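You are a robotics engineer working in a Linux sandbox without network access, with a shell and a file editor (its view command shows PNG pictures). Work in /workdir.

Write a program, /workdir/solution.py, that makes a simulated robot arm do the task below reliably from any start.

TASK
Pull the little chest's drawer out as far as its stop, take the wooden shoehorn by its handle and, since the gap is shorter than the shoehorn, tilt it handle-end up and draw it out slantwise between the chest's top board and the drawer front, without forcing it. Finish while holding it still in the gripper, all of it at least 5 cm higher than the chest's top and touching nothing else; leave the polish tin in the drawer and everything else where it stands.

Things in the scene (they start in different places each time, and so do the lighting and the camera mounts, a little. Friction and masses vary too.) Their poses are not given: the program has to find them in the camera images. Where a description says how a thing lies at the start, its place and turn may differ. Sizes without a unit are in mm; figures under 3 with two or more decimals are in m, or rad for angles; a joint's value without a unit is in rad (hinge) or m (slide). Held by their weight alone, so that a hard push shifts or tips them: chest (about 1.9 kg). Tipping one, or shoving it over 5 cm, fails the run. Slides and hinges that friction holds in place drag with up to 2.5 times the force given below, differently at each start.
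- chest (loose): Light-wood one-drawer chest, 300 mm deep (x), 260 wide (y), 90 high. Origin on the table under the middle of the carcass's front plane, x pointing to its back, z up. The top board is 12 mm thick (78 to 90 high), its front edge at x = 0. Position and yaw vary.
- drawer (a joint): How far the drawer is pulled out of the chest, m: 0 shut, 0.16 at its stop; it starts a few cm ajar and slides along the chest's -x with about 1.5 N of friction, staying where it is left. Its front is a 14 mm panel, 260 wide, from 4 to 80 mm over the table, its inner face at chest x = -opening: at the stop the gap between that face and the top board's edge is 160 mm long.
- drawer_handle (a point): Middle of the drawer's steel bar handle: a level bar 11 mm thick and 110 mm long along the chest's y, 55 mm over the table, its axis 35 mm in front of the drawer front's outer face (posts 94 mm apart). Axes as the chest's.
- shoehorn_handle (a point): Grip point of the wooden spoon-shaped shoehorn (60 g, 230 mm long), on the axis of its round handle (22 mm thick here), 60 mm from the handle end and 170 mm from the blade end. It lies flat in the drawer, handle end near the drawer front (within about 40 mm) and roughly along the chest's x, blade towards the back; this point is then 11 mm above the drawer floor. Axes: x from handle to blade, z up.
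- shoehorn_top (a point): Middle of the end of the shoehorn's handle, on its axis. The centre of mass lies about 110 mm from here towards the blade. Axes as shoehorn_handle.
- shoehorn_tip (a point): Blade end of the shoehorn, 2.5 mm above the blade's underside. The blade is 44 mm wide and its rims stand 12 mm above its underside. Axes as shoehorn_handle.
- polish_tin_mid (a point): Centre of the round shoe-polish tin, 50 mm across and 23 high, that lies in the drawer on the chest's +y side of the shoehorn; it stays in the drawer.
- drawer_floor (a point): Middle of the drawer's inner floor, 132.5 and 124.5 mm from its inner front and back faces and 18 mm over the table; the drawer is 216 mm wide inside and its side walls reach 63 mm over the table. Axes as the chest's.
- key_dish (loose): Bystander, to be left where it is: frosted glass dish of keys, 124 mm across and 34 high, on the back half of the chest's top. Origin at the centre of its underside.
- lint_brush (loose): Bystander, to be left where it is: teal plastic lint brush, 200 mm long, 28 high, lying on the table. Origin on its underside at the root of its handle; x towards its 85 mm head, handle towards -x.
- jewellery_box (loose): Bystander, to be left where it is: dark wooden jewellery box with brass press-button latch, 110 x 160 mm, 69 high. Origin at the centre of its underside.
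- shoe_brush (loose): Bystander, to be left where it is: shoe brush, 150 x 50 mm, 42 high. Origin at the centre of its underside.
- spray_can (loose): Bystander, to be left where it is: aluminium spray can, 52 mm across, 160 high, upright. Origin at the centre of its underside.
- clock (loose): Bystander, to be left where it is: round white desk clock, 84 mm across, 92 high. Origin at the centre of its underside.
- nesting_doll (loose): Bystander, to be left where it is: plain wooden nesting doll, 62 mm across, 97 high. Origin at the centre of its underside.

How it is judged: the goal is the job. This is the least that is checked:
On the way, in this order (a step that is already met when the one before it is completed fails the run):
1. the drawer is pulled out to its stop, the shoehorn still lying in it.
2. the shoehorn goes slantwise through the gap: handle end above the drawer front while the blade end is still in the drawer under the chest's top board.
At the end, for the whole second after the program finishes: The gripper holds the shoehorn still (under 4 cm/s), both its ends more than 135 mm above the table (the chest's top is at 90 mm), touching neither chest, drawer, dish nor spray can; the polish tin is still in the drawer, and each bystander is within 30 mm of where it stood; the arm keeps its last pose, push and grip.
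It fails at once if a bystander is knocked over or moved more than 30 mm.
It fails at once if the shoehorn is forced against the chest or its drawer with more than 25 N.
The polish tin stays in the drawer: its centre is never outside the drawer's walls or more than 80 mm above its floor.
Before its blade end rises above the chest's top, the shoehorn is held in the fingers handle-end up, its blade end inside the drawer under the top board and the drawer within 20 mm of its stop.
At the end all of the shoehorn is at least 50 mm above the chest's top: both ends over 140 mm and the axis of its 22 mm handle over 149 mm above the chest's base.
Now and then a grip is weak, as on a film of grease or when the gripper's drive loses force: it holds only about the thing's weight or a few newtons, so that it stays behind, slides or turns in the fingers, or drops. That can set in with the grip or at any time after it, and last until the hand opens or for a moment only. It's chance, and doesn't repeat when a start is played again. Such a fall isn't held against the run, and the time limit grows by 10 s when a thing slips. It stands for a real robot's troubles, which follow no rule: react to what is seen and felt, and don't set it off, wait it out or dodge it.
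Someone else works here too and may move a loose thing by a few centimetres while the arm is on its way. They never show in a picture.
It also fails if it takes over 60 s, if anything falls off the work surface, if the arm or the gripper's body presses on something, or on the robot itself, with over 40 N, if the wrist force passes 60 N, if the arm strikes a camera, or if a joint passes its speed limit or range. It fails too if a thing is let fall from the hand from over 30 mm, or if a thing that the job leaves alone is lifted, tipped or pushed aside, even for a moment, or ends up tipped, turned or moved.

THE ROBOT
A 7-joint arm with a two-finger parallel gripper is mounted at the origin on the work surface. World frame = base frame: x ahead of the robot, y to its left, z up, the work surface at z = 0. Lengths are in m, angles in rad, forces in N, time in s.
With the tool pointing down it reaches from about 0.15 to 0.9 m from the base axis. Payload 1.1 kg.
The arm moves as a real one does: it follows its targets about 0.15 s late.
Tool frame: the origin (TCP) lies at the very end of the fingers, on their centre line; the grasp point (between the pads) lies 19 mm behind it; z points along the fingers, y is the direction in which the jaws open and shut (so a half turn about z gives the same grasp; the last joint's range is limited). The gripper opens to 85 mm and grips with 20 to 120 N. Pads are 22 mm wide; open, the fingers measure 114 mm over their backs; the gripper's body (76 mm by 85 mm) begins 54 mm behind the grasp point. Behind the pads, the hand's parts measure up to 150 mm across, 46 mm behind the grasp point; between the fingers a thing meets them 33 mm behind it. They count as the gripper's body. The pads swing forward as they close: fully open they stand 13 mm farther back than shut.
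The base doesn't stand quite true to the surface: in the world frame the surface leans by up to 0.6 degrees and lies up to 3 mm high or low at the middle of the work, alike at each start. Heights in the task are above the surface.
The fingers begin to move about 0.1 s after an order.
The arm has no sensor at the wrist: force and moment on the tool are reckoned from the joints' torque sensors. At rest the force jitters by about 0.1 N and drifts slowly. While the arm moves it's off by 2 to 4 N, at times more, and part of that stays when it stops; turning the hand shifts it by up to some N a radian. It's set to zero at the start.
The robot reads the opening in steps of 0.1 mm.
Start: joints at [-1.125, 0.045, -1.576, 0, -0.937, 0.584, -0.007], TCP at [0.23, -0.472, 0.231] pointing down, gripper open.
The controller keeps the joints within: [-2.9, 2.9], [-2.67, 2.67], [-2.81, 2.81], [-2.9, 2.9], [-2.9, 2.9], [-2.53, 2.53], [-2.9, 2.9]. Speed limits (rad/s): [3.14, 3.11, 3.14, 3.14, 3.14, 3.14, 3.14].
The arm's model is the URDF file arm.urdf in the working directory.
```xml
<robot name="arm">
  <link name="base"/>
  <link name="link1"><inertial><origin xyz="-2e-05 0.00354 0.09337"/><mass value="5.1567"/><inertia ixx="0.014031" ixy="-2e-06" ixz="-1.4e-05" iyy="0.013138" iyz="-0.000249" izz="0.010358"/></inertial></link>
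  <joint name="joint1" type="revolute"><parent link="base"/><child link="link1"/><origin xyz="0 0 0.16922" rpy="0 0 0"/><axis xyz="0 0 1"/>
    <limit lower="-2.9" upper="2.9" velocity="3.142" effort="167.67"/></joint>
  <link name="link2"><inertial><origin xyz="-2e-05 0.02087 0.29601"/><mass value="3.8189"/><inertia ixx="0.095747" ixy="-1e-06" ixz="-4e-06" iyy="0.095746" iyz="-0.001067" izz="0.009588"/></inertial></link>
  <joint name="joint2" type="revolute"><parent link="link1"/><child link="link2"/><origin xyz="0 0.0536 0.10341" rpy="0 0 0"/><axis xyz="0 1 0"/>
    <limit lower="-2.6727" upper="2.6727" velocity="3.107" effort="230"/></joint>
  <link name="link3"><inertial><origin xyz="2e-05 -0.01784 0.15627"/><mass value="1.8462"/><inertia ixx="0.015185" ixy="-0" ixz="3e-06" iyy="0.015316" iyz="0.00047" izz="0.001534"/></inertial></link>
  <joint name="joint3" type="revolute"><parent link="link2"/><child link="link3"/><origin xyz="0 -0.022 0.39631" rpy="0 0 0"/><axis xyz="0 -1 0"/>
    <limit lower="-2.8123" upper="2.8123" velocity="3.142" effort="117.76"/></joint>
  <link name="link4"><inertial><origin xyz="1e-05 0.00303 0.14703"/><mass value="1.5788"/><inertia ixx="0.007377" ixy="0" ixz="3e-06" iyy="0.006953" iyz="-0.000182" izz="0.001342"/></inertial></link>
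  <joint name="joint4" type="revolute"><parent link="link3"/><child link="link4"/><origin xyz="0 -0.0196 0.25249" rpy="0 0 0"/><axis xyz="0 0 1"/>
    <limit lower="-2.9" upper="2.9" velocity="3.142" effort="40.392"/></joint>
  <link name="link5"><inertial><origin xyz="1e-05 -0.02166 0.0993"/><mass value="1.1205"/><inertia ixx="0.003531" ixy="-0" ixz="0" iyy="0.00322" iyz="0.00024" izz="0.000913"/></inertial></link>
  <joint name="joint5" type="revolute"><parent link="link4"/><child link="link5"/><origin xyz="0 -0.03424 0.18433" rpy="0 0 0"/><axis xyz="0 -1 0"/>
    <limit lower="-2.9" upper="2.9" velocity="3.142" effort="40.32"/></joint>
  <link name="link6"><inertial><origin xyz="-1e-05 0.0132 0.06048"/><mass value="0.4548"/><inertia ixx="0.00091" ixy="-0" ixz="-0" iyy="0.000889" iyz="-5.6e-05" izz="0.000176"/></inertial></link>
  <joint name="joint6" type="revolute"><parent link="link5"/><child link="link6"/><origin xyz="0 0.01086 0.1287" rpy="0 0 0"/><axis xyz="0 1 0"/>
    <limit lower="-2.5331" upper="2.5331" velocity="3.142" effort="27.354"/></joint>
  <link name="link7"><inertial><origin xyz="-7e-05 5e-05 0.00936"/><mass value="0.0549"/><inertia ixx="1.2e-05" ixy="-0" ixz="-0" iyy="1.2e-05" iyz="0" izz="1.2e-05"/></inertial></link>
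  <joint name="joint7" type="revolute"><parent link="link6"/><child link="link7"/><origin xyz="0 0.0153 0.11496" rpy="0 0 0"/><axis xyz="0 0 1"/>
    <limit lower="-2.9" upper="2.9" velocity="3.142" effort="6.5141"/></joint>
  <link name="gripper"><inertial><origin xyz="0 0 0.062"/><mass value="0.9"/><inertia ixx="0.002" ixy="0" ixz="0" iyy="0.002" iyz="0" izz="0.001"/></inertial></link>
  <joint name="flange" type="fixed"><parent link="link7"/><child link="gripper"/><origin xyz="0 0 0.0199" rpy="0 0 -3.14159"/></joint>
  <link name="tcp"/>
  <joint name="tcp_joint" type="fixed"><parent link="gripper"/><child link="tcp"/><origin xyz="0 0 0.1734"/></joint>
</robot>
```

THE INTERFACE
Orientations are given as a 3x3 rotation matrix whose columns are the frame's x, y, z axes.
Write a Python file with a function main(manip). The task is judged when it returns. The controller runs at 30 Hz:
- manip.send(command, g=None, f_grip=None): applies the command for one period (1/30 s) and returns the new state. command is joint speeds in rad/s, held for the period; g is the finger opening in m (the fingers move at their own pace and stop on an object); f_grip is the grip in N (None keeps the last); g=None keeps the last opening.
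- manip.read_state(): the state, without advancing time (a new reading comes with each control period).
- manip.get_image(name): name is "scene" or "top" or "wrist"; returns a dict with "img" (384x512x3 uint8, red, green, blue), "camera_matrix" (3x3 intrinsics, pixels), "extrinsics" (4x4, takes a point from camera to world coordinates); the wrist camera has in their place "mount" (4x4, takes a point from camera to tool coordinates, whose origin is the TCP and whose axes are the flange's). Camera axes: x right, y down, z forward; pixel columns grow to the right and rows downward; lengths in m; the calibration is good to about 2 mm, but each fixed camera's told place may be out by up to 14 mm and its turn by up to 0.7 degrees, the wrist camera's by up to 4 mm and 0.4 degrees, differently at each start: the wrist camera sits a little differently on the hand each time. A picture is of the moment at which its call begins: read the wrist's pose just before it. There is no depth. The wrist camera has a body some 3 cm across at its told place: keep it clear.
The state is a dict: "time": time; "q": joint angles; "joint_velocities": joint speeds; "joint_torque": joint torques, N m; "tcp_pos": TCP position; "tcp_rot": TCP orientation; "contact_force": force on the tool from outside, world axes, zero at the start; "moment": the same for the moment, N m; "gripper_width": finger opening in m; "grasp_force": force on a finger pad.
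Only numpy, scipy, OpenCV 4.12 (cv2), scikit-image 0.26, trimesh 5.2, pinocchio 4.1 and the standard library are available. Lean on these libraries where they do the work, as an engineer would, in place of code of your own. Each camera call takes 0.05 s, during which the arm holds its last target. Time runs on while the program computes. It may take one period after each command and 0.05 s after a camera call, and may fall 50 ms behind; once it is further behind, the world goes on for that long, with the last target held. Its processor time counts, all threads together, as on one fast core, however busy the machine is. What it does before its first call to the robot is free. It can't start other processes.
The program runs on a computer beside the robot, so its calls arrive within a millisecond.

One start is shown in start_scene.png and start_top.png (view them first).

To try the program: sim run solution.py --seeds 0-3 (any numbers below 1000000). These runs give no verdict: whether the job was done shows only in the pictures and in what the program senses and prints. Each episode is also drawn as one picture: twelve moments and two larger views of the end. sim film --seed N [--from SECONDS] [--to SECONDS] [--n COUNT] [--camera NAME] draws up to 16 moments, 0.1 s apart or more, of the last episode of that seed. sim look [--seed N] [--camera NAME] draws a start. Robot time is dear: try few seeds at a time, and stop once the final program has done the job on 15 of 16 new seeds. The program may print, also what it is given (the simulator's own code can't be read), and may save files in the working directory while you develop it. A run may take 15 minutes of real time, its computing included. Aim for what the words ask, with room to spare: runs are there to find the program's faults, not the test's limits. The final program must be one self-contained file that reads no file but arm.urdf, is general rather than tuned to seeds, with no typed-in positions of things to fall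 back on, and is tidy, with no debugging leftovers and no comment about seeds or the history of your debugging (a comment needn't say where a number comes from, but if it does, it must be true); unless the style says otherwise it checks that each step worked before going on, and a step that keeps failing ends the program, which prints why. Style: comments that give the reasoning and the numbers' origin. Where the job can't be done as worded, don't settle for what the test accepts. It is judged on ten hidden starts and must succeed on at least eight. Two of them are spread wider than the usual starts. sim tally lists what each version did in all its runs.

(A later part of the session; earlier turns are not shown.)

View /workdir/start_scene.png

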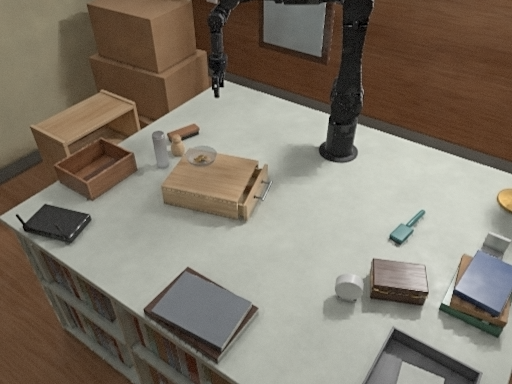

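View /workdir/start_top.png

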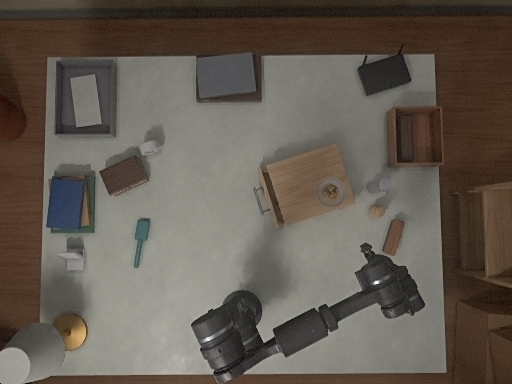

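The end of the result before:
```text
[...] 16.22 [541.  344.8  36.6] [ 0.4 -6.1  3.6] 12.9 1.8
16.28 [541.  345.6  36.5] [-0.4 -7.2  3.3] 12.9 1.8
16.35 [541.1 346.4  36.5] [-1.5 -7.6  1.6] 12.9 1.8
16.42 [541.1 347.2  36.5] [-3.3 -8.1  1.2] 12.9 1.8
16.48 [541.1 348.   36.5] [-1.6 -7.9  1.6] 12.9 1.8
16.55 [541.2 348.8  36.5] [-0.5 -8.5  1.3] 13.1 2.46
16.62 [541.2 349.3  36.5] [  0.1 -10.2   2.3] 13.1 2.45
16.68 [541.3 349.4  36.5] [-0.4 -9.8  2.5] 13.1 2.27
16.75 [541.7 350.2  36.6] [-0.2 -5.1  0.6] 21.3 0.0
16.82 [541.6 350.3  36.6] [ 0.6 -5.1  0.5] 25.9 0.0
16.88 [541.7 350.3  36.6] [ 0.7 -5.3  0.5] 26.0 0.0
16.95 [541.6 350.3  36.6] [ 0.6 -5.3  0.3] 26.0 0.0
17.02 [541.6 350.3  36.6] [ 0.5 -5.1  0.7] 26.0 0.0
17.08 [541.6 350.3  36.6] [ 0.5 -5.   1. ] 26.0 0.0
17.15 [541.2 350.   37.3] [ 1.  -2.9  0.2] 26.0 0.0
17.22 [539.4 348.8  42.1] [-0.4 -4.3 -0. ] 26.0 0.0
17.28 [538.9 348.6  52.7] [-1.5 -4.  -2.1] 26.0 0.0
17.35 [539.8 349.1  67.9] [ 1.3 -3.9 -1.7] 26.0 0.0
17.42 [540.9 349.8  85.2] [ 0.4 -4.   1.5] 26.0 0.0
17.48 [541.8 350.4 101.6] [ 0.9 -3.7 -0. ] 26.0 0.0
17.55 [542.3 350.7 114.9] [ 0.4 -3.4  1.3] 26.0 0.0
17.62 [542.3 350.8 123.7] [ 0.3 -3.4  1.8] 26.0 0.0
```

```bash
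cd /workdir; cat solution.py | sed -n 1,330p
```

```bash
cd /workdir; cat solution.py | sed -n '331,$p'; awk 'length>120' solution.py; python3 -m pyflakes solution.py
```

```text
"""Open the chest's drawer and draw the shoehorn out of it slantwise.

The top camera finds the chest roughly; everything finer comes from the wrist camera,
whose mount is first corrected from the fingers it sees.  The drawer is hooked by its
bar and drawn to the stop.  The shoehorn is gripped from above, pivoted about its blade
end and drawn out, and at every stage the camera checks that it still sits in the hand
as it did.  If not, it is put down, found again and gripped anew.

Units are m, rad, N and s.  Sizes are those of the task's description unless a comment
says otherwise.  A chest is (x, y, z, yaw, opening) in the world.  A shoehorn is
(x, y, z, yaw, pitch) of its handle end in some frame, pitch > 0 being handle-end up.
"""
from contextlib import suppress

import cv2
import numpy as np
import pinocchio as pin
from scipy.optimize import least_squares

cv2.setNumThreads(1)  # all threads count towards the processor time

DT = 1 / 30
JOINT_RANGE = np.array([2.9, 2.67, 2.81, 2.9, 2.9, 2.53, 2.9]) - 0.03
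JOINT_SPEED = 1.8     # well under the limit of 3.1
BUMP = 12.0           # thrice the force reading's error in motion, half the 25 N allowed
OPEN = 0.085

DEPTH, HALF_WIDTH, TOP, BOARD_UNDERSIDE = 0.3, 0.13, 0.09, 0.078
STOP, FLOOR, INNER_HALF_WIDTH = 0.16, 0.018, 0.108
PANEL, PANEL_BOTTOM, PANEL_TOP = 0.014, 0.004, 0.08  # the drawer front
BAR_OUT, BAR_Z, BAR = PANEL + 0.035, 0.055, 0.011  # BAR_OUT: from the panel's inner face

LENGTH, RADIUS = 0.23, 0.011
LYING_Z = FLOOR + RADIUS
# Half-width along the shoehorn from its handle end, and where the round handle steps down
# to the blade, as measured in wrist pictures.
OUTLINE = np.array([[0.01, 0.06, 0.122, 0.14, 0.16, 0.18, 0.2, 0.215, 0.228],
                    [0.011, 0.011, 0.0088, 0.0114, 0.016, 0.0195, 0.021, 0.0195, 0.01]])
NECK = 0.126
# On the round handle, but only 25 mm from the centre of mass, so that the weight has little
# lever to turn it.  Any nearer and the gripper's body would come over the top board.
GRIP_AT = 0.085
GRIP_DEPTH = 0.008    # finger ends past the handle's axis: 3 mm short of what it lies on
# The gripper's least force.  The shoehorn only starts to turn below 2 N, and a harder squeeze
# drives the pads forward, pressing on the drawer floor with about 0.4 of the grip.
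GRIP_FORCE = 20.0


class Failure(Exception):
    """A step did not work; the message says how."""


class Blocked(Failure):
    """The hand met something on its way."""


class OutOfReach(Exception):
    """The arm cannot take a pose; trying again would not help."""


# ---------------------------------------------------------------- frames

def place(xyz, yaw=0.0, pitch=0.0):
    T = np.eye(4)
    T[:3, :3] = pin.rpy.rpyToMatrix(0.0, float(pitch), float(yaw))
    T[:3, 3] = xyz
    return T


DOWN = np.diag([1.0, -1.0, -1.0, 1.0])  # tool pointing down, camera on the +x side


def apply(T, points):
    return np.asarray(points) @ T[:3, :3].T + T[:3, 3]


def chest_frame(chest):
    return place(chest[:3], chest[3])


def horn_frame(horn):
    return place(horn[:3], horn[3], horn[4])


def horn_axis(horn):
    yaw, pitch = horn[..., 3], horn[..., 4]
    return np.stack([np.cos(yaw) * np.cos(pitch), np.sin(yaw) * np.cos(pitch), -np.sin(pitch)], -1)


def horn_point(horn, along):
    return horn[:3] + along * horn_axis(horn)


# ---------------------------------------------------------------- pictures

class View:
    """One picture, the colour channels used below, and the camera's pose."""

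    def __init__(self, shot, pose, tool=None, finger_gap=0.0):
        self.K, self.pose, self.pads = shot["camera_matrix"], pose, None
        if tool is not None:
            # The pads' near inner corners; they swing 13 mm back as they open.
            z = -0.013 * (finger_gap / OPEN) ** 2
            self.pads = self.project(apply(tool, [[0.011, s * finger_gap / 2, z] for s in (-1, 1)]))
        r, g, b = cv2.split(cv2.GaussianBlur(shot["img"].astype(np.float32), (0, 0), 0.8))
        self.red = r
        self.brightness = np.log(r + g + 20)     # a step in it is the same in any light
        self.warmth = r - b                      # linear, so blur does not shift its edges
        self.woodness = self.warmth / (r + 5)    # in pictures: table about 0.1, wood 0.37
        # The shoehorn is redder than the yellowish chest, in shadow and highlight alike.
        self.ruddiness = (r - 2 * g + b) / (r + g + b + 20)

    def project(self, points):
        p = (np.asarray(points) - self.pose[:3, 3]) @ (self.pose[:3, :3] @ self.K.T)
        return p[..., :2] / np.maximum(p[..., 2:], 1e-3)

    @staticmethod
    def sample(channel, uv):
        grid = uv.reshape(len(uv), -1, 2).astype(np.float32)
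        values = cv2.remap(channel, grid, None, cv2.INTER_LINEAR, borderMode=cv2.BORDER_REPLICATE)
        return values.reshape(uv.shape[:-1])

    def shows(self, uv):
        """Which pixels are in the picture and clear of the hand."""
        u, v = uv[..., 0], uv[..., 1]
        inside = (u > 2) & (u < 509) & (v > 2) & (v < 381)
        if self.pads is None:
            return inside
        (left, top), (right, _) = self.pads
        return inside & ((v < top) | ((v < top + 85) & (u > left + 8) & (u < right - 8)))


def find_edge(view, start, end, inward, channel, threshold, radius, piece):
    """Look for a rise of `channel` towards `inward` across a segment, piece by piece.

    Returns the number of pieces in view and, for each find, its place along the segment,
    its pixel and the edge's normal.  Averaging along a piece removes noise and wood grain.
    """
    n = int(np.clip(np.linalg.norm(view.project(end) - view.project(start)) / piece, 1, 14))
    along = (np.arange(n)[:, None] + np.linspace(0.1, 0.9, 9)) / n
    points = start + along[..., None] * (end - start)
    uv = view.project(points)
    normal = (uv[:, -1] - uv[:, 0])[:, ::-1] * [-1, 1]
    normal /= np.linalg.norm(normal, axis=1, keepdims=True)
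    normal *= np.sign(np.sum(normal * (view.project(points[:, 4] + 1e-3 * inward) - uv[:, 4]), 1))[:, None]
    offsets = np.arange(-radius - 1, radius + 1.1, 0.5)
    profile = view.sample(channel, uv[:, :, None] + offsets[:, None] * normal[:, None, None]).mean(1)
    slope = profile[:, 2:] - profile[:, :-2]
    peak = np.argmax(slope[:, 1:-1] * np.exp(-0.35 * (offsets[2:-2] / radius) ** 2), 1) + 1
    visible = np.flatnonzero(view.shows(uv).all(1))
    finds = []
    for i in visible:
        a, b, c = slope[i, peak[i] - 1:peak[i] + 2]
        if b > threshold:
            shift = offsets[peak[i] + 1] + 0.5 * np.clip(0.5 * (a - c) / min(a - 2 * b + c, -1e-6), -1, 1)
            finds.append((along[i, 4], uv[i, 4] + shift * normal[i], normal[i]))
    return len(visible), finds


def fit_edges(view, model, cues, guess, spread, radii, piece=24):
    """Fit parameters so that model(parameters) = (starts, ends, inwards) lies on the edges.

    `cues` holds each edge's (channel, threshold), `radii` the shrinking search widths in
    pixels.  Returns the parameters and, per edge, the pieces that agree and those in view.
    """
    x = np.array(guess, float)
    for radius in radii:
        results = [find_edge(view, *edge, *cue, radius, piece) for *edge, cue in zip(*model(x), cues)]
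        in_view = np.array([n for n, _ in results])
        finds = [(i, *find) for i, (_, found) in enumerate(results) for find in found]
        if len(finds) < len(x):
            return x, np.zeros(len(cues), int), in_view
        index, along, pixel, normal = map(np.array, zip(*finds))

        def misfit(p):
            start, end, _ = model(p)
            return np.sum((view.project(start[index] + along[:, None] * (end - start)[index]) - pixel) * normal, 1)

        # The weak pull to the guess settles whatever this view cannot tell.
        x = least_squares(lambda p: np.r_[misfit(p), 0.3 * (p - guess) / spread], x, x_scale=spread,
                          loss="soft_l1" if radius > 6 else "cauchy", f_scale=0.7, max_nfev=15).x
    return x, np.bincount(index[np.abs(misfit(x)) < 1.3], minlength=len(cues)), in_view


def mount_from_fingers(shot, finger_gap):
    """The wrist camera's mount, shifted so that the open pads appear where they are; or None.

    The told mount may be 4 mm out, which is most of the room beside the drawer's bar.
    """
    view = View(shot, shot["mount"])
    # Where an open pad's end and far edge appear to be: these values make heights agree
    # with a touch on the chest's top, and views at right angles agree with each other.
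    tip, back = -0.0175, -0.0095
    edges = []
    for side in (-1, 1):
        y = side * finger_gap / 2
        edges += [([0.007, y, tip], [-0.006, y, tip], [0, side, 0]),
                  ([back, y, tip - 0.004], [back, y, tip - 0.015], [0, side, 0])]
    start, end, inward = map(np.array, zip(*edges))
    cues = [(-view.brightness, 0.04)] * len(edges)
    shift, agree, in_view = fit_edges(view, lambda p: (start - p, end - p, inward), cues,
                                      np.zeros(3), np.full(3, 0.004), (20, 6, 3), piece=8)
    if np.any(2 * agree < in_view) or np.abs(shift).max() > 0.008:
        return None
    return place(shift) @ shot["mount"]


# ---------------------------------------------------------------- finding the chest

def plan_view(view, channel, frame, xs, ys, z):
    """`channel` resampled on a level grid of `frame` (rows are y), and where it is valid."""
    x, y = np.meshgrid(xs, ys)
    uv = view.project(apply(frame, np.dstack([x, y, np.full_like(x, z)])))
    return view.sample(channel, uv), view.shows(uv)


def match_chest(view, centre, reach, yaws, opening, cell):
    """The chest, within `reach` of `centre`, that best fits as a wooden patch on a grey table."""
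    xs, ys = np.arange(-opening - 0.05, DEPTH + 0.035, cell), np.arange(-0.16, 0.161, cell)
    x, y = np.meshgrid(xs, ys)
    outside = np.maximum(np.maximum(-opening - PANEL - x, x - DEPTH), np.abs(y) - HALF_WIDTH)
    # The 3 cm either side of the outline count most: the dish hides some of the middle.
    template = np.select([outside > 0.03, outside > 0, outside > -0.03], [0, -1, 1], 0.2)
    template[(x > -opening) & (x < 0) & (outside < 0)] = 0
    template = (template / np.abs(template).sum()).astype(np.float32)
    n = int(reach / cell)
    wide_xs, wide_ys = (a[0] + cell * np.arange(-n, len(a) + n) for a in (xs, ys))
    matches = []
    for yaw in yaws:
        frame = place([*centre, 0], yaw)
        woodness, valid = plan_view(view, view.woodness, frame, wide_xs, wide_ys, TOP - 0.005)
        wood = np.clip((woodness - 0.23) / 0.06, -1, 1) * valid
        _, score, _, (i, j) = cv2.minMaxLoc(cv2.matchTemplate(wood, template, cv2.TM_CCORR))
        matches.append((score, np.r_[apply(frame, [(i - n) * cell, (j - n) * cell, 0]), yaw, opening]))
    return max(matches, key=lambda match: match[0])


def front_evidence(view, chest):
    """Contrast of the crosswise lines (gap and bar) that only the chest's front end has."""
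    frame = chest_frame(chest)

    def contrast(xs, y):
        strip, _ = plan_view(view, view.brightness, frame, xs, np.linspace(y - 0.02, y + 0.02, 9), PANEL_TOP)
        return np.abs(np.diff(strip.mean(0))).sum()

    face = -chest[4] - PANEL
    gap = np.arange(face + 0.01, face + 0.08, 0.004)
    bar = np.arange(face - 0.055, face - 0.012, 0.004)
    # The dish can lie on one side only, and a shadow's edge would run on past the bar.
    return min(contrast(gap, -0.08), contrast(gap, 0.08)) + contrast(bar, 0) - contrast(bar, 0.1)


def rough_chests(view):
    """The chest from the top camera, both ways round, the likelier first."""
    ajar = 0.03
    # The search covers the arm's reach in front of its base.
    score, chest = match_chest(view, (0.5, 0.0), 0.45, np.radians(np.arange(-180, 180, 5)), ajar, 0.008)
    if score < 0.5:
        raise Failure("the top camera shows no chest")
    turned = np.r_[apply(chest_frame(chest), [DEPTH - ajar - PANEL, 0, 0]), chest[3] + np.pi, ajar]
    return sorted([chest, turned], key=lambda c: -front_evidence(view, c))


def fit_chest(view, guess, close_up=False):
    """The chest fitted to its edges in a wrist view near `guess`, or None if they aren't there.

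    A close-up from over the bar shows neither the chest's height nor the board's edge well.
    """
    eye = apply(np.linalg.inv(chest_frame(guess)), view.pose[:3, 3])
    on_table, on_drawer = (view.warmth, 3.0), (view.red, 2.0)
    # Only edges that hide what is behind them are used: creases in wood show too faintly.
    board_z = TOP if eye[0] > 0 else BOARD_UNDERSIDE
    front_z = PANEL_TOP if eye[0] > -guess[4] - PANEL else PANEL_BOTTOM
    edges = [([0, -0.1, board_z], [0, 0.1, board_z], [1, 0, 0], on_drawer, 0),
             ([-PANEL, -0.125, front_z], [-PANEL, 0.125, front_z], [1, 0, 0], on_table, 1)]
    for side in (-1, 1):
        y = side * HALF_WIDTH
        edges += [([0.005, y, TOP], [0.25, y, TOP], [0, -side, 0], on_table, 0),
                  ([-0.012, y, PANEL_TOP], [-0.002, y, PANEL_TOP], [0, -side, 0], on_table, 1)]
    start, end, inward, cues, slides = zip(*edges)

    def model(chest):
        frame, shift = chest_frame(chest), np.outer(slides, [-chest[4], 0, 0])
        return apply(frame, start + shift), apply(frame, end + shift), np.array(inward) @ frame[:3, :3].T

    spread = np.array([0.02, 0.02, 0.0003 if close_up else 0.003, 0.1, 0.02])
    chest, agree, in_view = fit_edges(view, model, cues, guess, spread, (12, 4) if close_up else (18, 6, 3))
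    board, front, sides = agree[0], agree[1], agree[2:].sum()
    found = (close_up or board >= 4) and front >= 3 and sides >= 0.5 * in_view[2:].sum()
    return chest if found else None


# ---------------------------------------------------------------- finding the shoehorn

STATIONS = np.arange(0.012, 0.225, 0.006)  # places along the shoehorn at which it is tested


def outline_score(view, frame, horns, margin, stations=STATIONS):
    """For each trial shoehorn, the length in pixels over which the picture shows its outline.

    The outline must be redder `margin` pixels inside than outside.  Colour is blurred in
    these pictures, so a crisp step in brightness right on it counts as well.
    """
    end, axis = apply(frame, horns[:, :3]), horn_axis(horns) @ frame[:3, :3].T
    centres = end[:, None] + stations[:, None] * axis[:, None]
    uv = view.project(centres)
    scale = view.K[0, 0] / np.maximum((centres - view.pose[:3, 3]) @ view.pose[:3, 2], 0.03)
    along = (uv[:, -1] - uv[:, 0])[:, None]
    along /= np.linalg.norm(along, axis=2, keepdims=True)
    across = along[..., ::-1] * [-1, 1]

    def step(channel, at, outward):
        return view.sample(channel, at - outward) - view.sample(channel, at + outward)

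    def crisp(at, outward):
        return np.tanh(np.abs(step(view.brightness, at, outward)) / 0.3)

    def edge(at, outward):
        redder = np.tanh(step(view.ruddiness, at, margin * outward) / 0.03)
        return redder * (0.6 + 0.4 * crisp(at, outward)) * view.shows(at) * (view.sample(view.woodness, at - 3 * outward) > 0.15)

    half_width = (scale * np.interp(stations, *OUTLINE))[..., None]
    left, right = (edge(uv + s * half_width * across, s * across) for s in (-1, 1))
    # The weaker side counts most, so that a lone edge does not pass for a handle.
    sides = 0.5 * np.minimum(left, right) + 0.25 * (left + right)
    score = np.sum(sides * np.linalg.norm(np.gradient(uv, axis=1), axis=2), 1)

    # Crosswise edges fix it along its length: both ends, and the step on top of the neck.
    ends = view.project(end[:, None] + np.array([[0], [LENGTH]]) * axis[:, None])
    score += scale[:, 0] * (edge(ends, along * [[-1], [1]]) @ [0.02, 0.01])
```

```text
    up = horn_axis(horns - [0, 0, 0, 0, np.pi / 2]) @ frame[:3, :3].T
    neck = view.project(end + NECK * axis + 0.008 * up)[:, None]
    neck = neck + scale[:, len(stations) // 2, None, None] * np.array([[-0.004], [0], [0.004]]) * across
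    return score + scale[:, 0] * 0.02 * np.mean(np.tanh(np.abs(step(view.brightness, neck, 0.6 * margin * along)) / 0.4) * view.shows(neck), 1)


def climb(score, trials, steps, margins, keep=24):
    """Random hill climbing from the best trials, with shrinking steps and outline margins."""
    rng = np.random.default_rng(0)
    best = trials[np.argsort(-score(trials, margins[0]))[:keep]]
    for margin, shrink in zip(np.geomspace(*margins, 14), np.geomspace(1, 0.12, 14)):
        brood = best[:, None] + shrink * steps * rng.standard_normal((len(best), 600 // len(best), len(steps)))
        brood[:, 0] = best
        scores = score(brood.reshape(-1, len(steps)), margin).reshape(len(best), -1)
        order = np.argsort(-scores.max(1))[:max(2, int(0.8 * len(best)))]
        best = brood[order, scores.argmax(1)[order]]
    return best[0], scores.max()


def through_wood(horns, opening):
    """For each trial shoehorn (chest frame), how many of its stations lie inside something."""
    x, y, z = np.moveaxis(horns[:, None, :3] + STATIONS[:, None] * horn_axis(horns)[:, None], -1, 0)
    y = np.abs(y)
    chest = (x > -opening - PANEL) & (x < DEPTH) & (y < HALF_WIDTH) & (z < np.where(x > 0, TOP, PANEL_TOP))
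    hollow = (x > -opening) & (z > FLOOR) & np.where(x > 0, (y < INNER_HALF_WIDTH) & (z < BOARD_UNDERSIDE), True)
    return ((chest & ~hollow) | (z < 0)).sum(1)


def find_shoehorn(views, chest, level=None, near=None):
    """The best-fitting shoehorn in the chest's frame, and the length of it that shows.

    With `level` it is taken to lie flat with its axis at that height, and one view is enough;
    otherwise its height comes from several.  `near` is an earlier estimate.
    """
    frame, rng, view = chest_frame(chest), np.random.default_rng(0), views[0]
    steps = np.array([0.005, 0.004, 0.005, 0.05, 0.06] if level is None else [0.006, 0.004, 0, 0.05, 0])
    # A trial is placed by its grip point, so that turning it does not throw it off the handle.
    if near is not None and level is None:
        trials = np.r_[horn_point(near, GRIP_AT), near[3:]] + 0.5 * steps * rng.standard_normal((200, 5))
    else:
        # Trials are threaded through pixels that are redder than their surroundings.
        fine, broad = (cv2.GaussianBlur(view.ruddiness, (0, 0), s) for s in (2, 14))
        uv = np.argwhere((fine - broad > 0.008) & (view.woodness > 0.2) & (view.red > 25))[:, ::-1]
        uv = uv[view.shows(uv)]
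        if len(uv) < 50:
            return None, 0.0
        if level is None:
            n, low, high = 14000, [0.01, -np.pi, -0.5], [0.11, np.pi, 0.7]
        else:
            heading = 0.0 if near is None else near[3]
            n, low, high = 3000, [level, heading - 0.6, 0], [level, heading + 0.6, 0]
        z, yaw, pitch = rng.uniform(low, high, (n, 3)).T
        camera = np.linalg.inv(frame) @ view.pose
        rays = np.c_[uv[rng.integers(len(uv), size=n)], np.ones(n)] @ (camera[:3, :3] @ np.linalg.inv(view.K)).T
        trials = np.c_[camera[:3, 3] + rays * ((z - camera[2, 3]) / rays[:, 2])[:, None], yaw, pitch]

    def horns(trials):
        return np.c_[trials[:, :3] - GRIP_AT * horn_axis(trials), trials[:, 3:]]

    def score(trials, margin):
        shown = [outline_score(v, frame, horns(trials), margin) * (v.pose[2, 3] - LYING_Z) / v.K[0, 0]
                 for v in views]  # pixels to metres
        astray = (level == LYING_Z) & ((np.abs(trials[:, 1]) > INNER_HALF_WIDTH) | (trials[:, 0] < -chest[4]))
        return np.mean(shown, 0) - 0.01 * through_wood(horns(trials), chest[4]) - astray

    best, shown = climb(score, trials, steps, (5.0, 2.5))
    return horns(best[None])[0], shown


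def held(along, pitch):
    """The shoehorn in the frame tool @ DOWN, gripped `along` from its end and turned by `pitch`."""
    horn = np.stack(np.broadcast_arrays(0.0, 0.0, GRIP_DEPTH, 0.0, pitch), -1)
    horn[..., :3] -= np.asarray(along)[..., None] * horn_axis(horn)
    return horn


def measure_hold(view, tool):
    """How the shoehorn sits in the hand, as (along, pitch) for held(); None if none is seen."""
    def score(trials, margin):
        along, pitch, x, y, yaw = trials.T
        horns = held(along, pitch)
        # Once it has swung far it may also have wandered across the pads' width.
        horns[:, 0] += np.clip(x, -0.015, 0.015) * np.clip(2.5 * pitch - 1, 0, 1)
        horns[:, 1], horns[:, 3] = y, yaw
        return outline_score(view, tool @ DOWN, horns, margin, np.arange(0.03, 0.228, 0.0025))

    alongs = np.arange(0.013, 0.12, 0.003)
    grids = [np.meshgrid(alongs, np.arange(-0.2, 0.6, 0.06), 0, 0, 0),
             np.meshgrid(alongs[::3], np.arange(0.6, 1.5, 0.08), [-0.008, 0, 0.008], 0, 0)]
    steps = np.array([0.003, 0.04, 0.003, 0.0005, 0.008])
    best, shown = climb(score, np.vstack([np.reshape(g, (5, -1)).T for g in grids]), steps, (3.5, 2.5), keep=12)
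    return tuple(best[:2]) if shown > 50 else None  # in trials a held one scored 74 or more


# ---------------------------------------------------------------- the robot

class Robot:
    """Straight-line tool moves with a force guard, the gripper and the cameras."""

    def __init__(self, manip):
        self.model = pin.buildModelFromUrdf("arm.urdf")
        self.data = self.model.createData()
        self.tcp = self.model.getFrameId("tcp")
        self.manip = manip
        self.state = manip.read_state()
        self.q = np.array(self.state["q"])  # the controller's target, which the arm trails
        self.home = self.forward(self.q)
        self.mount = None

    def forward(self, q):
        pin.framesForwardKinematics(self.model, self.data, q)
        return self.data.oMf[self.tcp].homogeneous.copy()

    def inverse(self, goal, q):
        """Joints for a pose close to that of q, by damped least squares."""
        for _ in range(3):
            now = self.forward(q)
            error = np.r_[goal[:3, 3] - now[:3, 3], pin.log3(goal[:3, :3] @ now[:3, :3].T)]
            J = pin.computeFrameJacobian(self.model, self.data, q, self.tcp, pin.LOCAL_WORLD_ALIGNED)
            q = q + J.T @ np.linalg.solve(J @ J.T + 1e-5 * np.eye(6), error)
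        if np.any(np.abs(q) > JOINT_RANGE) or np.linalg.norm(error) > 0.002:
            raise OutOfReach("a pose is out of the arm's reach")
        return q

    def tool(self):
        T = place(self.state["tcp_pos"])
        T[:3, :3] = self.state["tcp_rot"]
        return T

    def step(self, q, **grip):
        speed = (q - self.q) / DT
        speed /= max(1.0, np.abs(speed).max() / (1.3 * JOINT_SPEED))
        self.q = self.q + speed * DT
        self.state = self.manip.send(speed, **grip)

    def wait(self, seconds):
        for _ in range(round(seconds / DT)):
            self.step(self.q)

    def set_fingers(self, gap, wait=True):
        """Order an opening and, if `wait`, hold still until the fingers have stopped."""
        self.step(self.q, g=gap, f_grip=GRIP_FORCE)
        if wait:
            self.wait(0.2)
            for _ in range(12):
                before = self.state["gripper_width"]
                self.wait(0.1)
                if abs(self.state["gripper_width"] - before) < 0.0003:
                    break

    def move(self, goal, speed=0.35, turn=1.6, settle=0.0, guard=False, until=None):
        """Go straight to `goal` on a minimum-jerk profile with the given peak speeds.

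        With `guard`, a bump raises Blocked; until() can end the move early.
        """
        start = self.forward(self.q)
        shift, spin = goal[:3, 3] - start[:3, 3], pin.log3(goal[:3, :3] @ start[:3, :3].T)
        if abs(spin[2]) > 0.7 and abs(self.q[6] - spin[2]) > JOINT_RANGE[6]:
            # The last joint would run out of travel: start the other way round.
            start[:3, :3] = pin.exp3(np.array([0, 0, -3.0 * np.sign(spin[2])])) @ start[:3, :3]
            self.move(start, turn=2.0)
            shift, spin = goal[:3, 3] - start[:3, 3], pin.log3(goal[:3, :3] @ start[:3, :3].T)
        path = [self.q]
        shares = np.linspace(0, 1, 25)
        for share in shares[1:]:
            T = place(start[:3, 3] + share * shift)
            T[:3, :3] = pin.exp3(share * spin) @ start[:3, :3]
            path.append(self.inverse(T, path[-1]))
        path = np.array(path)
        joint_travel = np.abs(np.diff(path, axis=0)).max() / shares[1]
        # A minimum-jerk move peaks at 1.875 times its mean speed.
        duration = 1.875 * max(np.linalg.norm(shift) / speed, np.linalg.norm(spin) / turn,
                               joint_travel / JOINT_SPEED, 0.25)
        trail, calm = [self.state["q"]], np.array(self.state["contact_force"])
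        for t in np.arange(DT, duration + settle + DT, DT):
            u = min(t / duration, 1.0)
            share = u ** 3 * (10 - 15 * u + 6 * u * u)
            self.step(np.array([np.interp(share, shares, joint) for joint in path.T]))
            trail.append(self.state["q"])
            force = self.state["contact_force"] - calm
            calm += 0.03 * force  # follows the reading's slow drift as the hand turns
            if guard and np.linalg.norm(force) > BUMP:
                # The target leads the arm: take it back to just before the touch.
                for _ in range(8):
                    self.step(np.array(trail[max(0, len(trail) - 4)]))
                raise Blocked("the hand bumped into something")
            if until is not None and until():
                return

    def rise(self, height):
        goal = self.forward(self.q)
        if goal[2, 3] < height:
            goal[2, 3] = height
            self.move(goal, speed=0.25)

    def look_from_top(self):
        shot = self.manip.get_image("top")
        return View(shot, shot["extrinsics"])

    def look(self):
        self.state = self.manip.read_state()
        shot, gap = self.manip.get_image("wrist"), self.state["gripper_width"]
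        if self.mount is None and gap > 0.084:
            self.mount = mount_from_fingers(shot, gap)
        mount = shot["mount"] if self.mount is None else self.mount
        return View(shot, self.tool() @ mount, self.tool(), gap)


# ---------------------------------------------------------------- the drawer

def over(chest, x, y, z, yaw=0.0):
    """The tool pointing down at a point of the chest's frame."""
    return chest_frame(chest) @ place([x, y, z], yaw) @ DOWN


# The hand's yaw on the chest: along the drawer's travel for the shoehorn, across it for the bar.
ALONG, ACROSS = 0.0, np.pi / 2


def measure_chest(view, chest):
    """The chest in a survey view; it may be some centimetres off `chest`, its drawer anywhere."""
    yaws = chest[3] + np.radians(np.arange(-20, 21, 2.5))
    for opening in sorted([chest[4], *np.arange(0.02, 0.17, 0.028)], key=lambda o: abs(o - chest[4])):
        fitted = fit_chest(view, match_chest(view, chest[:2], 0.09, yaws, opening, 0.004)[1])
        if fitted is not None:
            return fitted
    return None


def survey(robot, chest, yaw):
    """Measure the chest from above its front edge, with the hand at `yaw`; None if it can't be."""
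    # From either place the board's edge, the drawer front and both sides are in view.
    spot = (0.02, -0.005, 0.33) if yaw == ACROSS else (-0.04, 0, 0.27)
    robot.set_fingers(OPEN, wait=False)
    for _ in range(2):
        robot.move(over(chest, *spot, yaw), settle=0.3)
        expected, chest = chest, measure_chest(robot.look(), chest)
        # Far from where it was expected it is seen badly: look again from the right place.
        if chest is None or np.linalg.norm(chest[:2] - expected[:2]) < 0.04:
            break
    return chest


def locate_chest(robot, yaw, known=None):
    """Survey the chest: from where it was last `known`, or else starting from the top camera."""
    if known is not None:
        robot.rise(known[2] + TOP + 0.04)
        chest = survey(robot, known, yaw)
        if chest is not None:
            return chest
        robot.move(robot.home, settle=0.2)  # out of the top camera's way
    for rough in rough_chests(robot.look_from_top()):
        chest = survey(robot, rough, yaw)
        if chest is not None:
            return chest
    raise Failure("the wrist camera could not make out the chest")


def still_there(robot, chest):
    """Look whether the drawer front is where `chest` has it: someone may have moved things."""
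    fitted = fit_chest(robot.look(), chest, close_up=True)
    if fitted is None:
        return False
    front, seen = (apply(chest_frame(c), [-c[4], 0, 0]) for c in (chest, fitted))
    off = (seen - front) @ chest_frame(chest)[:3, :3]
    return abs(off[0]) < 0.005 and abs(off[1]) < 0.008 and abs(fitted[3] - chest[3]) < 0.04


def pull_drawer(robot, chest):
    """Hook the bar and draw the drawer to its stop.  Returns the chest as it should now be."""
    bar = -chest[4] - BAR_OUT
    # Between these heights the bar is on the pads and the knuckles are over the drawer front.
    level, lowest = BAR_Z - 0.009, BAR_Z - 0.017
    # A finger is 14.5 mm thick and the slot behind the bar 29.5: this leaves 7 mm each side.
    straddle = 0.026
    robot.set_fingers(straddle, wait=False)
    # The first stop is off to one side, from where the chest's side edge shows too.
    for y, z in ((0.035, 0.145), (0, 0.098)):
        robot.move(over(chest, bar, y, z, ACROSS), speed=0.3, settle=0.2)
        if not still_there(robot, chest):
            raise Failure("the chest is not where it was seen")
    robot.move(over(chest, bar, 0, level, ACROSS), speed=0.1, settle=0.15, guard=True)
    # The jaws only cage the bar: clamped, every small error of the arm would shift the chest.
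    play = 0.001
    robot.set_fingers(BAR + 2 * play)
    stop = -STOP - BAR_OUT - play
    # The chest slides at as little as 4 N and the drawer may take 3.75, too fine a difference
    # for the wrist's force reading.  The pad's reading (half the pull) is steady to 0.05 N.
    x, speed, drag = bar, 0.0, []
    while x > stop - 0.006:
        # Speed adds about 5 N per m/s to the drag, so a stiff drawer is pulled more slowly.
        stiffness = np.interp(max(drag, default=0), [1.3, 1.7], [0, 1])
        speed = min(speed + 0.15 * DT, 0.08 - 0.05 * stiffness, max(0.012, 2.5 * (x - stop - 0.005)))
        x -= speed * DT
        # For a stiff one the pad also slides down the bar: its friction, a few newtons at
        # most, then presses the chest onto the table instead of perhaps lifting it.
        if x > stop + 0.012:
            level = max(lowest, level - 0.07 * stiffness * speed * DT)
        robot.step(robot.inverse(over(chest, x, 0, level, ACROSS), robot.q))
        drag.append(robot.state["grasp_force"])
        before = drag[-9:-3]
        steady = len(before) == 6 and min(before) > 0.2 and np.ptp(before) < 0.15
        if drag[-1] > BUMP / 2 or (x < stop + 0.008 and steady and drag[-1] > max(before) + 0.2):
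            break
    # Take back the target's lead over the arm, so that the chest is not dragged along.
    reached = apply(np.linalg.inv(chest_frame(chest)), robot.state["tcp_pos"])[0]
    robot.step(robot.inverse(over(chest, reached + 0.0005, 0, level, ACROSS), robot.q))
    robot.set_fingers(straddle)
    return np.r_[chest[:4], STOP]


def open_drawer(robot, chest):
    """Returns the chest, seen with its drawer at the stop."""
    for _ in range(4):
        try:
            chest = locate_chest(robot, ALONG, pull_drawer(robot, chest))
            if chest[4] > STOP - 0.004:
                return chest
            problem = f"it is only {1000 * chest[4]:.0f} mm out"
        except Failure as failure:
            problem = failure
            chest = locate_chest(robot, ACROSS, chest)
        print("the drawer is not open yet:", problem)
    raise Failure(f"the drawer could not be pulled to its stop: {problem}")


# ---------------------------------------------------------------- the shoehorn

SQUARE_HOLD = (GRIP_AT, 0.0)
STRADDLE = 0.04   # jaws 9 mm off either side of the handle, narrow enough to miss the tin
CLEAR_X = -0.022  # the tip is out from under the board, even if it has slid a centimetre


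def holding(chest, horn, hold=SQUARE_HOLD):
    """The tool's pose when the shoehorn, held as `hold`, is at `horn`."""
    return chest_frame(chest) @ horn_frame(horn) @ np.linalg.inv(horn_frame(held(*hold))) @ DOWN


def slanted(horn, degrees, tip_z, tip_x=None, end_x=None):
    """`horn` moved in its own upright plane to a pitch, a tip height and the tip's or end's x."""
    moved = np.r_[horn[:4], np.radians(degrees)]
    moved[2] = tip_z + LENGTH * np.sin(moved[4])
    dx = end_x - horn[0] if tip_x is None else tip_x - horn_point(moved, LENGTH)[0]
    moved[:2] += dx * np.array([1, np.tan(horn[3])])
    return moved


def under_board(horn):
    x, y, z = horn_point(horn, LENGTH)
    return x > CLEAR_X and abs(y) < HALF_WIDTH and FLOOR < z < BOARD_UNDERSIDE and np.cos(horn[3]) > 0.5


def way_out(chest, horn):
    """The shoehorn's poses from where it lies to level over the chest, in two lists.

    During the first the board hides it from the wrist camera; during the second it shows.
    """
    high = 0.2  # the blade's underside is then 49 mm above the 140 mm asked for
    if not under_board(horn):  # after a slip it may lie in the open
        lifted = horn + [0, 0, 0.05, 0, 0]
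        level = np.r_[horn[:2], high, horn[3], 0]
        return [], [lifted, level]
    pivoting = []
    if horn[2] < PANEL_TOP:
        # Pivot with the tip just off the floor.  14 mm from the drawer front is the middle of
        # the 27 mm of slack; at 19 degrees the handle end is 19 mm over the front and the
        # blade 17 mm under the board.
        pivoting = [slanted(horn, degrees, LYING_Z + 0.006, end_x=0.014 - chest[4]) for degrees in (9, 19)]
    return pivoting, [
        # Draw it out over the front, steepening as the board allows, then up past the edge.
        slanted(horn, 27, 0.042, tip_x=min(0.025, horn_point(horn, LENGTH)[0])),
        slanted(horn, 32, 0.074, tip_x=CLEAR_X),
        slanted(horn, 25, TOP + 0.028, tip_x=CLEAR_X),
        # End over the gap, short of the dish: from here a slip would land in the drawer.
        slanted(horn, 0, high, tip_x=0.045)]


def locate_shoehorn(robot, chest, untouched):
    """Look for the shoehorn from the survey pose on.

    Returns it, the height of its axis if it lies flat (else None), and the views used.
    In trials a real one showed 0.08 m or more, and look-alikes under 0.06 m.
    """
    views = [robot.look()]
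    if untouched:
        horn, shown = find_shoehorn(views, chest, LYING_Z)
        if shown > 0.045:  # lying in the drawer, there is nothing to mistake for it
            return horn, LYING_Z, views
    # Each view is both across and along from the last, to give heights whichever way it
    # points; the later ones cover the table in front of the drawer.
    finds = []
    for spot in ((-0.1, 0.07, 0.29), (-0.22, -0.04, 0.33), (-0.35, 0.05, 0.33)):
        robot.move(over(chest, *spot), settle=0.3)
        views = [views[-1], robot.look()]
        finds.append((*find_shoehorn(views, chest), views))
        if finds[-1][1] > 0.085:
            break
    horn, shown, views = max(finds, key=lambda find: find[1])
    if shown < 0.06:
        raise Failure("the shoehorn is nowhere to be seen")
    grip = horn_point(horn, GRIP_AT)
    in_drawer = grip[0] > -chest[4] and abs(grip[1]) < HALF_WIDTH
    level = LYING_Z if in_drawer else RADIUS
    if abs(horn[4]) < 0.13 and grip[2] < level + 0.014:
        return np.r_[horn[:2], level, horn[3], 0], level, views
    return horn, None, views


def grip_shoehorn(robot, chest, horn, level, views):
    """Grip the handle square to its axis.  Returns the shoehorn's pose."""
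    robot.set_fingers(STRADDLE, wait=False)
    # A last look from just over the drawer's rim is finer, and shows if it has been moved.
    hover = holding(chest, horn) @ place([-0.03, 0, -0.085])
    hover[2, 3] = max(hover[2, 3], chest[2] + TOP + 0.015)
    robot.move(hover, speed=0.3, settle=0.25, guard=True)
    seen, shown = find_shoehorn([robot.look()] + (views if level is None else []), chest, level, near=horn)
    if shown < 0.045 or np.linalg.norm(horn_point(seen, GRIP_AT) - horn_point(horn, GRIP_AT)) > 0.012:
        raise Failure("the shoehorn is not where it was seen")
    if level is None:
        # Its height is only good to some millimetres, and there is air under it: reach deeper.
        seen[2] -= np.clip(horn_point(seen, GRIP_AT)[2] - LYING_Z, 0, 0.004)
    robot.move(holding(chest, seen) @ place([0, 0, -0.03]), speed=0.2, guard=True)
    robot.move(holding(chest, seen), speed=0.07, settle=0.2, guard=True)
    robot.set_fingers(0.0)
    if abs(robot.state["gripper_width"] - 2 * np.interp(GRIP_AT, *OUTLINE)) > 0.004:
        raise Failure("the fingers missed the handle")
    return seen


def way_back(chest, passed, hold):
    """Poses that lay a shifted shoehorn down again, and the hold to assume on the way."""
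    first, last = passed[0], passed[-1]
    along, turned = hold
    steep = turned > 1.05  # only possible once the handle end has slid in under the palm
    if not under_board(first) or last[0] > -chest[4]:
        # Back the way it came: what it is laid on turns it square again in the light grip.
        return [] if steep else passed[::-1], SQUARE_HOLD
    if steep:
        # It hangs by its end with the tip at the floor, and lowering it would ram it.  Take
        # the tip near the board and swing the hand about it, down towards the drawer front.
        turned = min(turned, 1.45)
        return [slanted(first, degrees, LYING_Z, tip_x=CLEAR_X - 0.01)
                for degrees in np.linspace(np.degrees(turned), 34, 4)], (0.04, turned)
    # Its handle is out over the drawer front: lean it on that, the tip just under the board.
    # The narrow way down to the floor would not suit a crooked hold.
    poses = []
    tip = horn_point(last, LENGTH)
    if tip[2] > TOP:
        poses.append(slanted(first, 30, TOP + 0.03, tip_x=CLEAR_X))
    if tip[2] > 0.06:
        poses.append(slanted(first, 34, 0.05, tip_x=CLEAR_X))
    tip_x = 0.015
    lean = np.arctan2(PANEL_TOP + RADIUS + 0.002 - LYING_Z, (chest[4] + tip_x) / np.cos(first[3]))
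    return poses + [slanted(first, np.degrees(lean), LYING_Z, tip_x=tip_x)], hold


def draw_out(robot, chest, horn):
    """Take the gripped shoehorn out and up, checking the hold at every stage."""
    gap = robot.state["gripper_width"]

    def narrower(by):
        return robot.state["gripper_width"] < gap - by

    # If it stays behind, the fingers ride over the round handle and wedge it against the
    # floor.  So the first lift is slow, and ends as soon as the jaws begin to close in.
    robot.move(holding(chest, horn + [0, 0, 0.016, 0, 0]), speed=0.035, until=lambda: narrower(0.0006))
    if narrower(0.0006):
        raise Failure("the shoehorn stayed behind")

    def dropped():
        return narrower(0.008)

    hidden, in_sight = way_out(chest, horn)
    passed, hold = [horn], SQUARE_HOLD
    try:
        # The last pose comes twice: a second look after a pause shows that it stays put.
        for stage, pose in enumerate(hidden + in_sight + in_sight[-1:]):
            robot.move(holding(chest, pose), speed=0.15, turn=0.6, guard=True, until=dropped)
            passed.append(pose)
            if stage >= len(hidden) and not dropped():
                seen = measure_hold(robot.look(), robot.tool())
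                if seen is None:
                    raise Failure("the shoehorn does not show between the fingers")
                hold = seen
            if narrower(0.003) or robot.state["grasp_force"] < 0.5 * GRIP_FORCE:
                raise Failure("the grip gave way")
            # The picture gives the turn to 0.2 rad at worst; the final height allows for 0.27.
            slid, turned = GRIP_AT - hold[0], hold[1]
            if turned > 0.27 or abs(slid) > (0.012 if horn_point(pose, LENGTH)[2] < TOP else 0.025):
                raise Failure("the shoehorn shifted in the fingers")
    except Failure:
        poses, hold = way_back(chest, passed, hold)
        with suppress(Blocked):  # it has touched down early
            for pose in poses:
                if not dropped():
                    robot.move(holding(chest, pose, hold), speed=0.16, turn=1.2, guard=True, until=dropped)
        robot.wait(0.2)
        raise


def take_shoehorn(robot, chest):
    untouched = True
    for attempt in range(5):
        if attempt:
            chest = locate_chest(robot, ALONG, chest)
            if chest[4] < STOP - 0.015:
                chest = open_drawer(robot, chest)
        try:
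            horn = grip_shoehorn(robot, chest, *locate_shoehorn(robot, chest, untouched))
            untouched = False
            draw_out(robot, chest, horn)
            return
        except Failure as failure:
            problem = failure
        robot.set_fingers(STRADDLE)
        robot.move(robot.forward(robot.q) @ place([0, 0, -0.04]), speed=0.15)
        print("the shoehorn is not out yet:", problem)
    raise Failure(f"the shoehorn could not be taken out: {problem}")


def main(manip):
    robot = Robot(manip)
    try:
        robot.look()  # the open fingers stand out against the table here: corrects the mount
        take_shoehorn(robot, open_drawer(robot, locate_chest(robot, ACROSS)))
        print(f"done after {robot.state['time']:.1f} s: the shoehorn is held clear of the chest")
    except (Failure, OutOfReach) as failure:
        print("stopped:", failure)
        return redder * (0.6 + 0.4 * crisp(at, outward)) * view.shows(at) * (view.sample(view.woodness, at - 3 * outward) > 0.15)
    return score + scale[:, 0] * 0.02 * np.mean(np.tanh(np.abs(step(view.brightness, neck, 0.6 * margin * along)) / 0.4) * view.shows(neck), 1)
```

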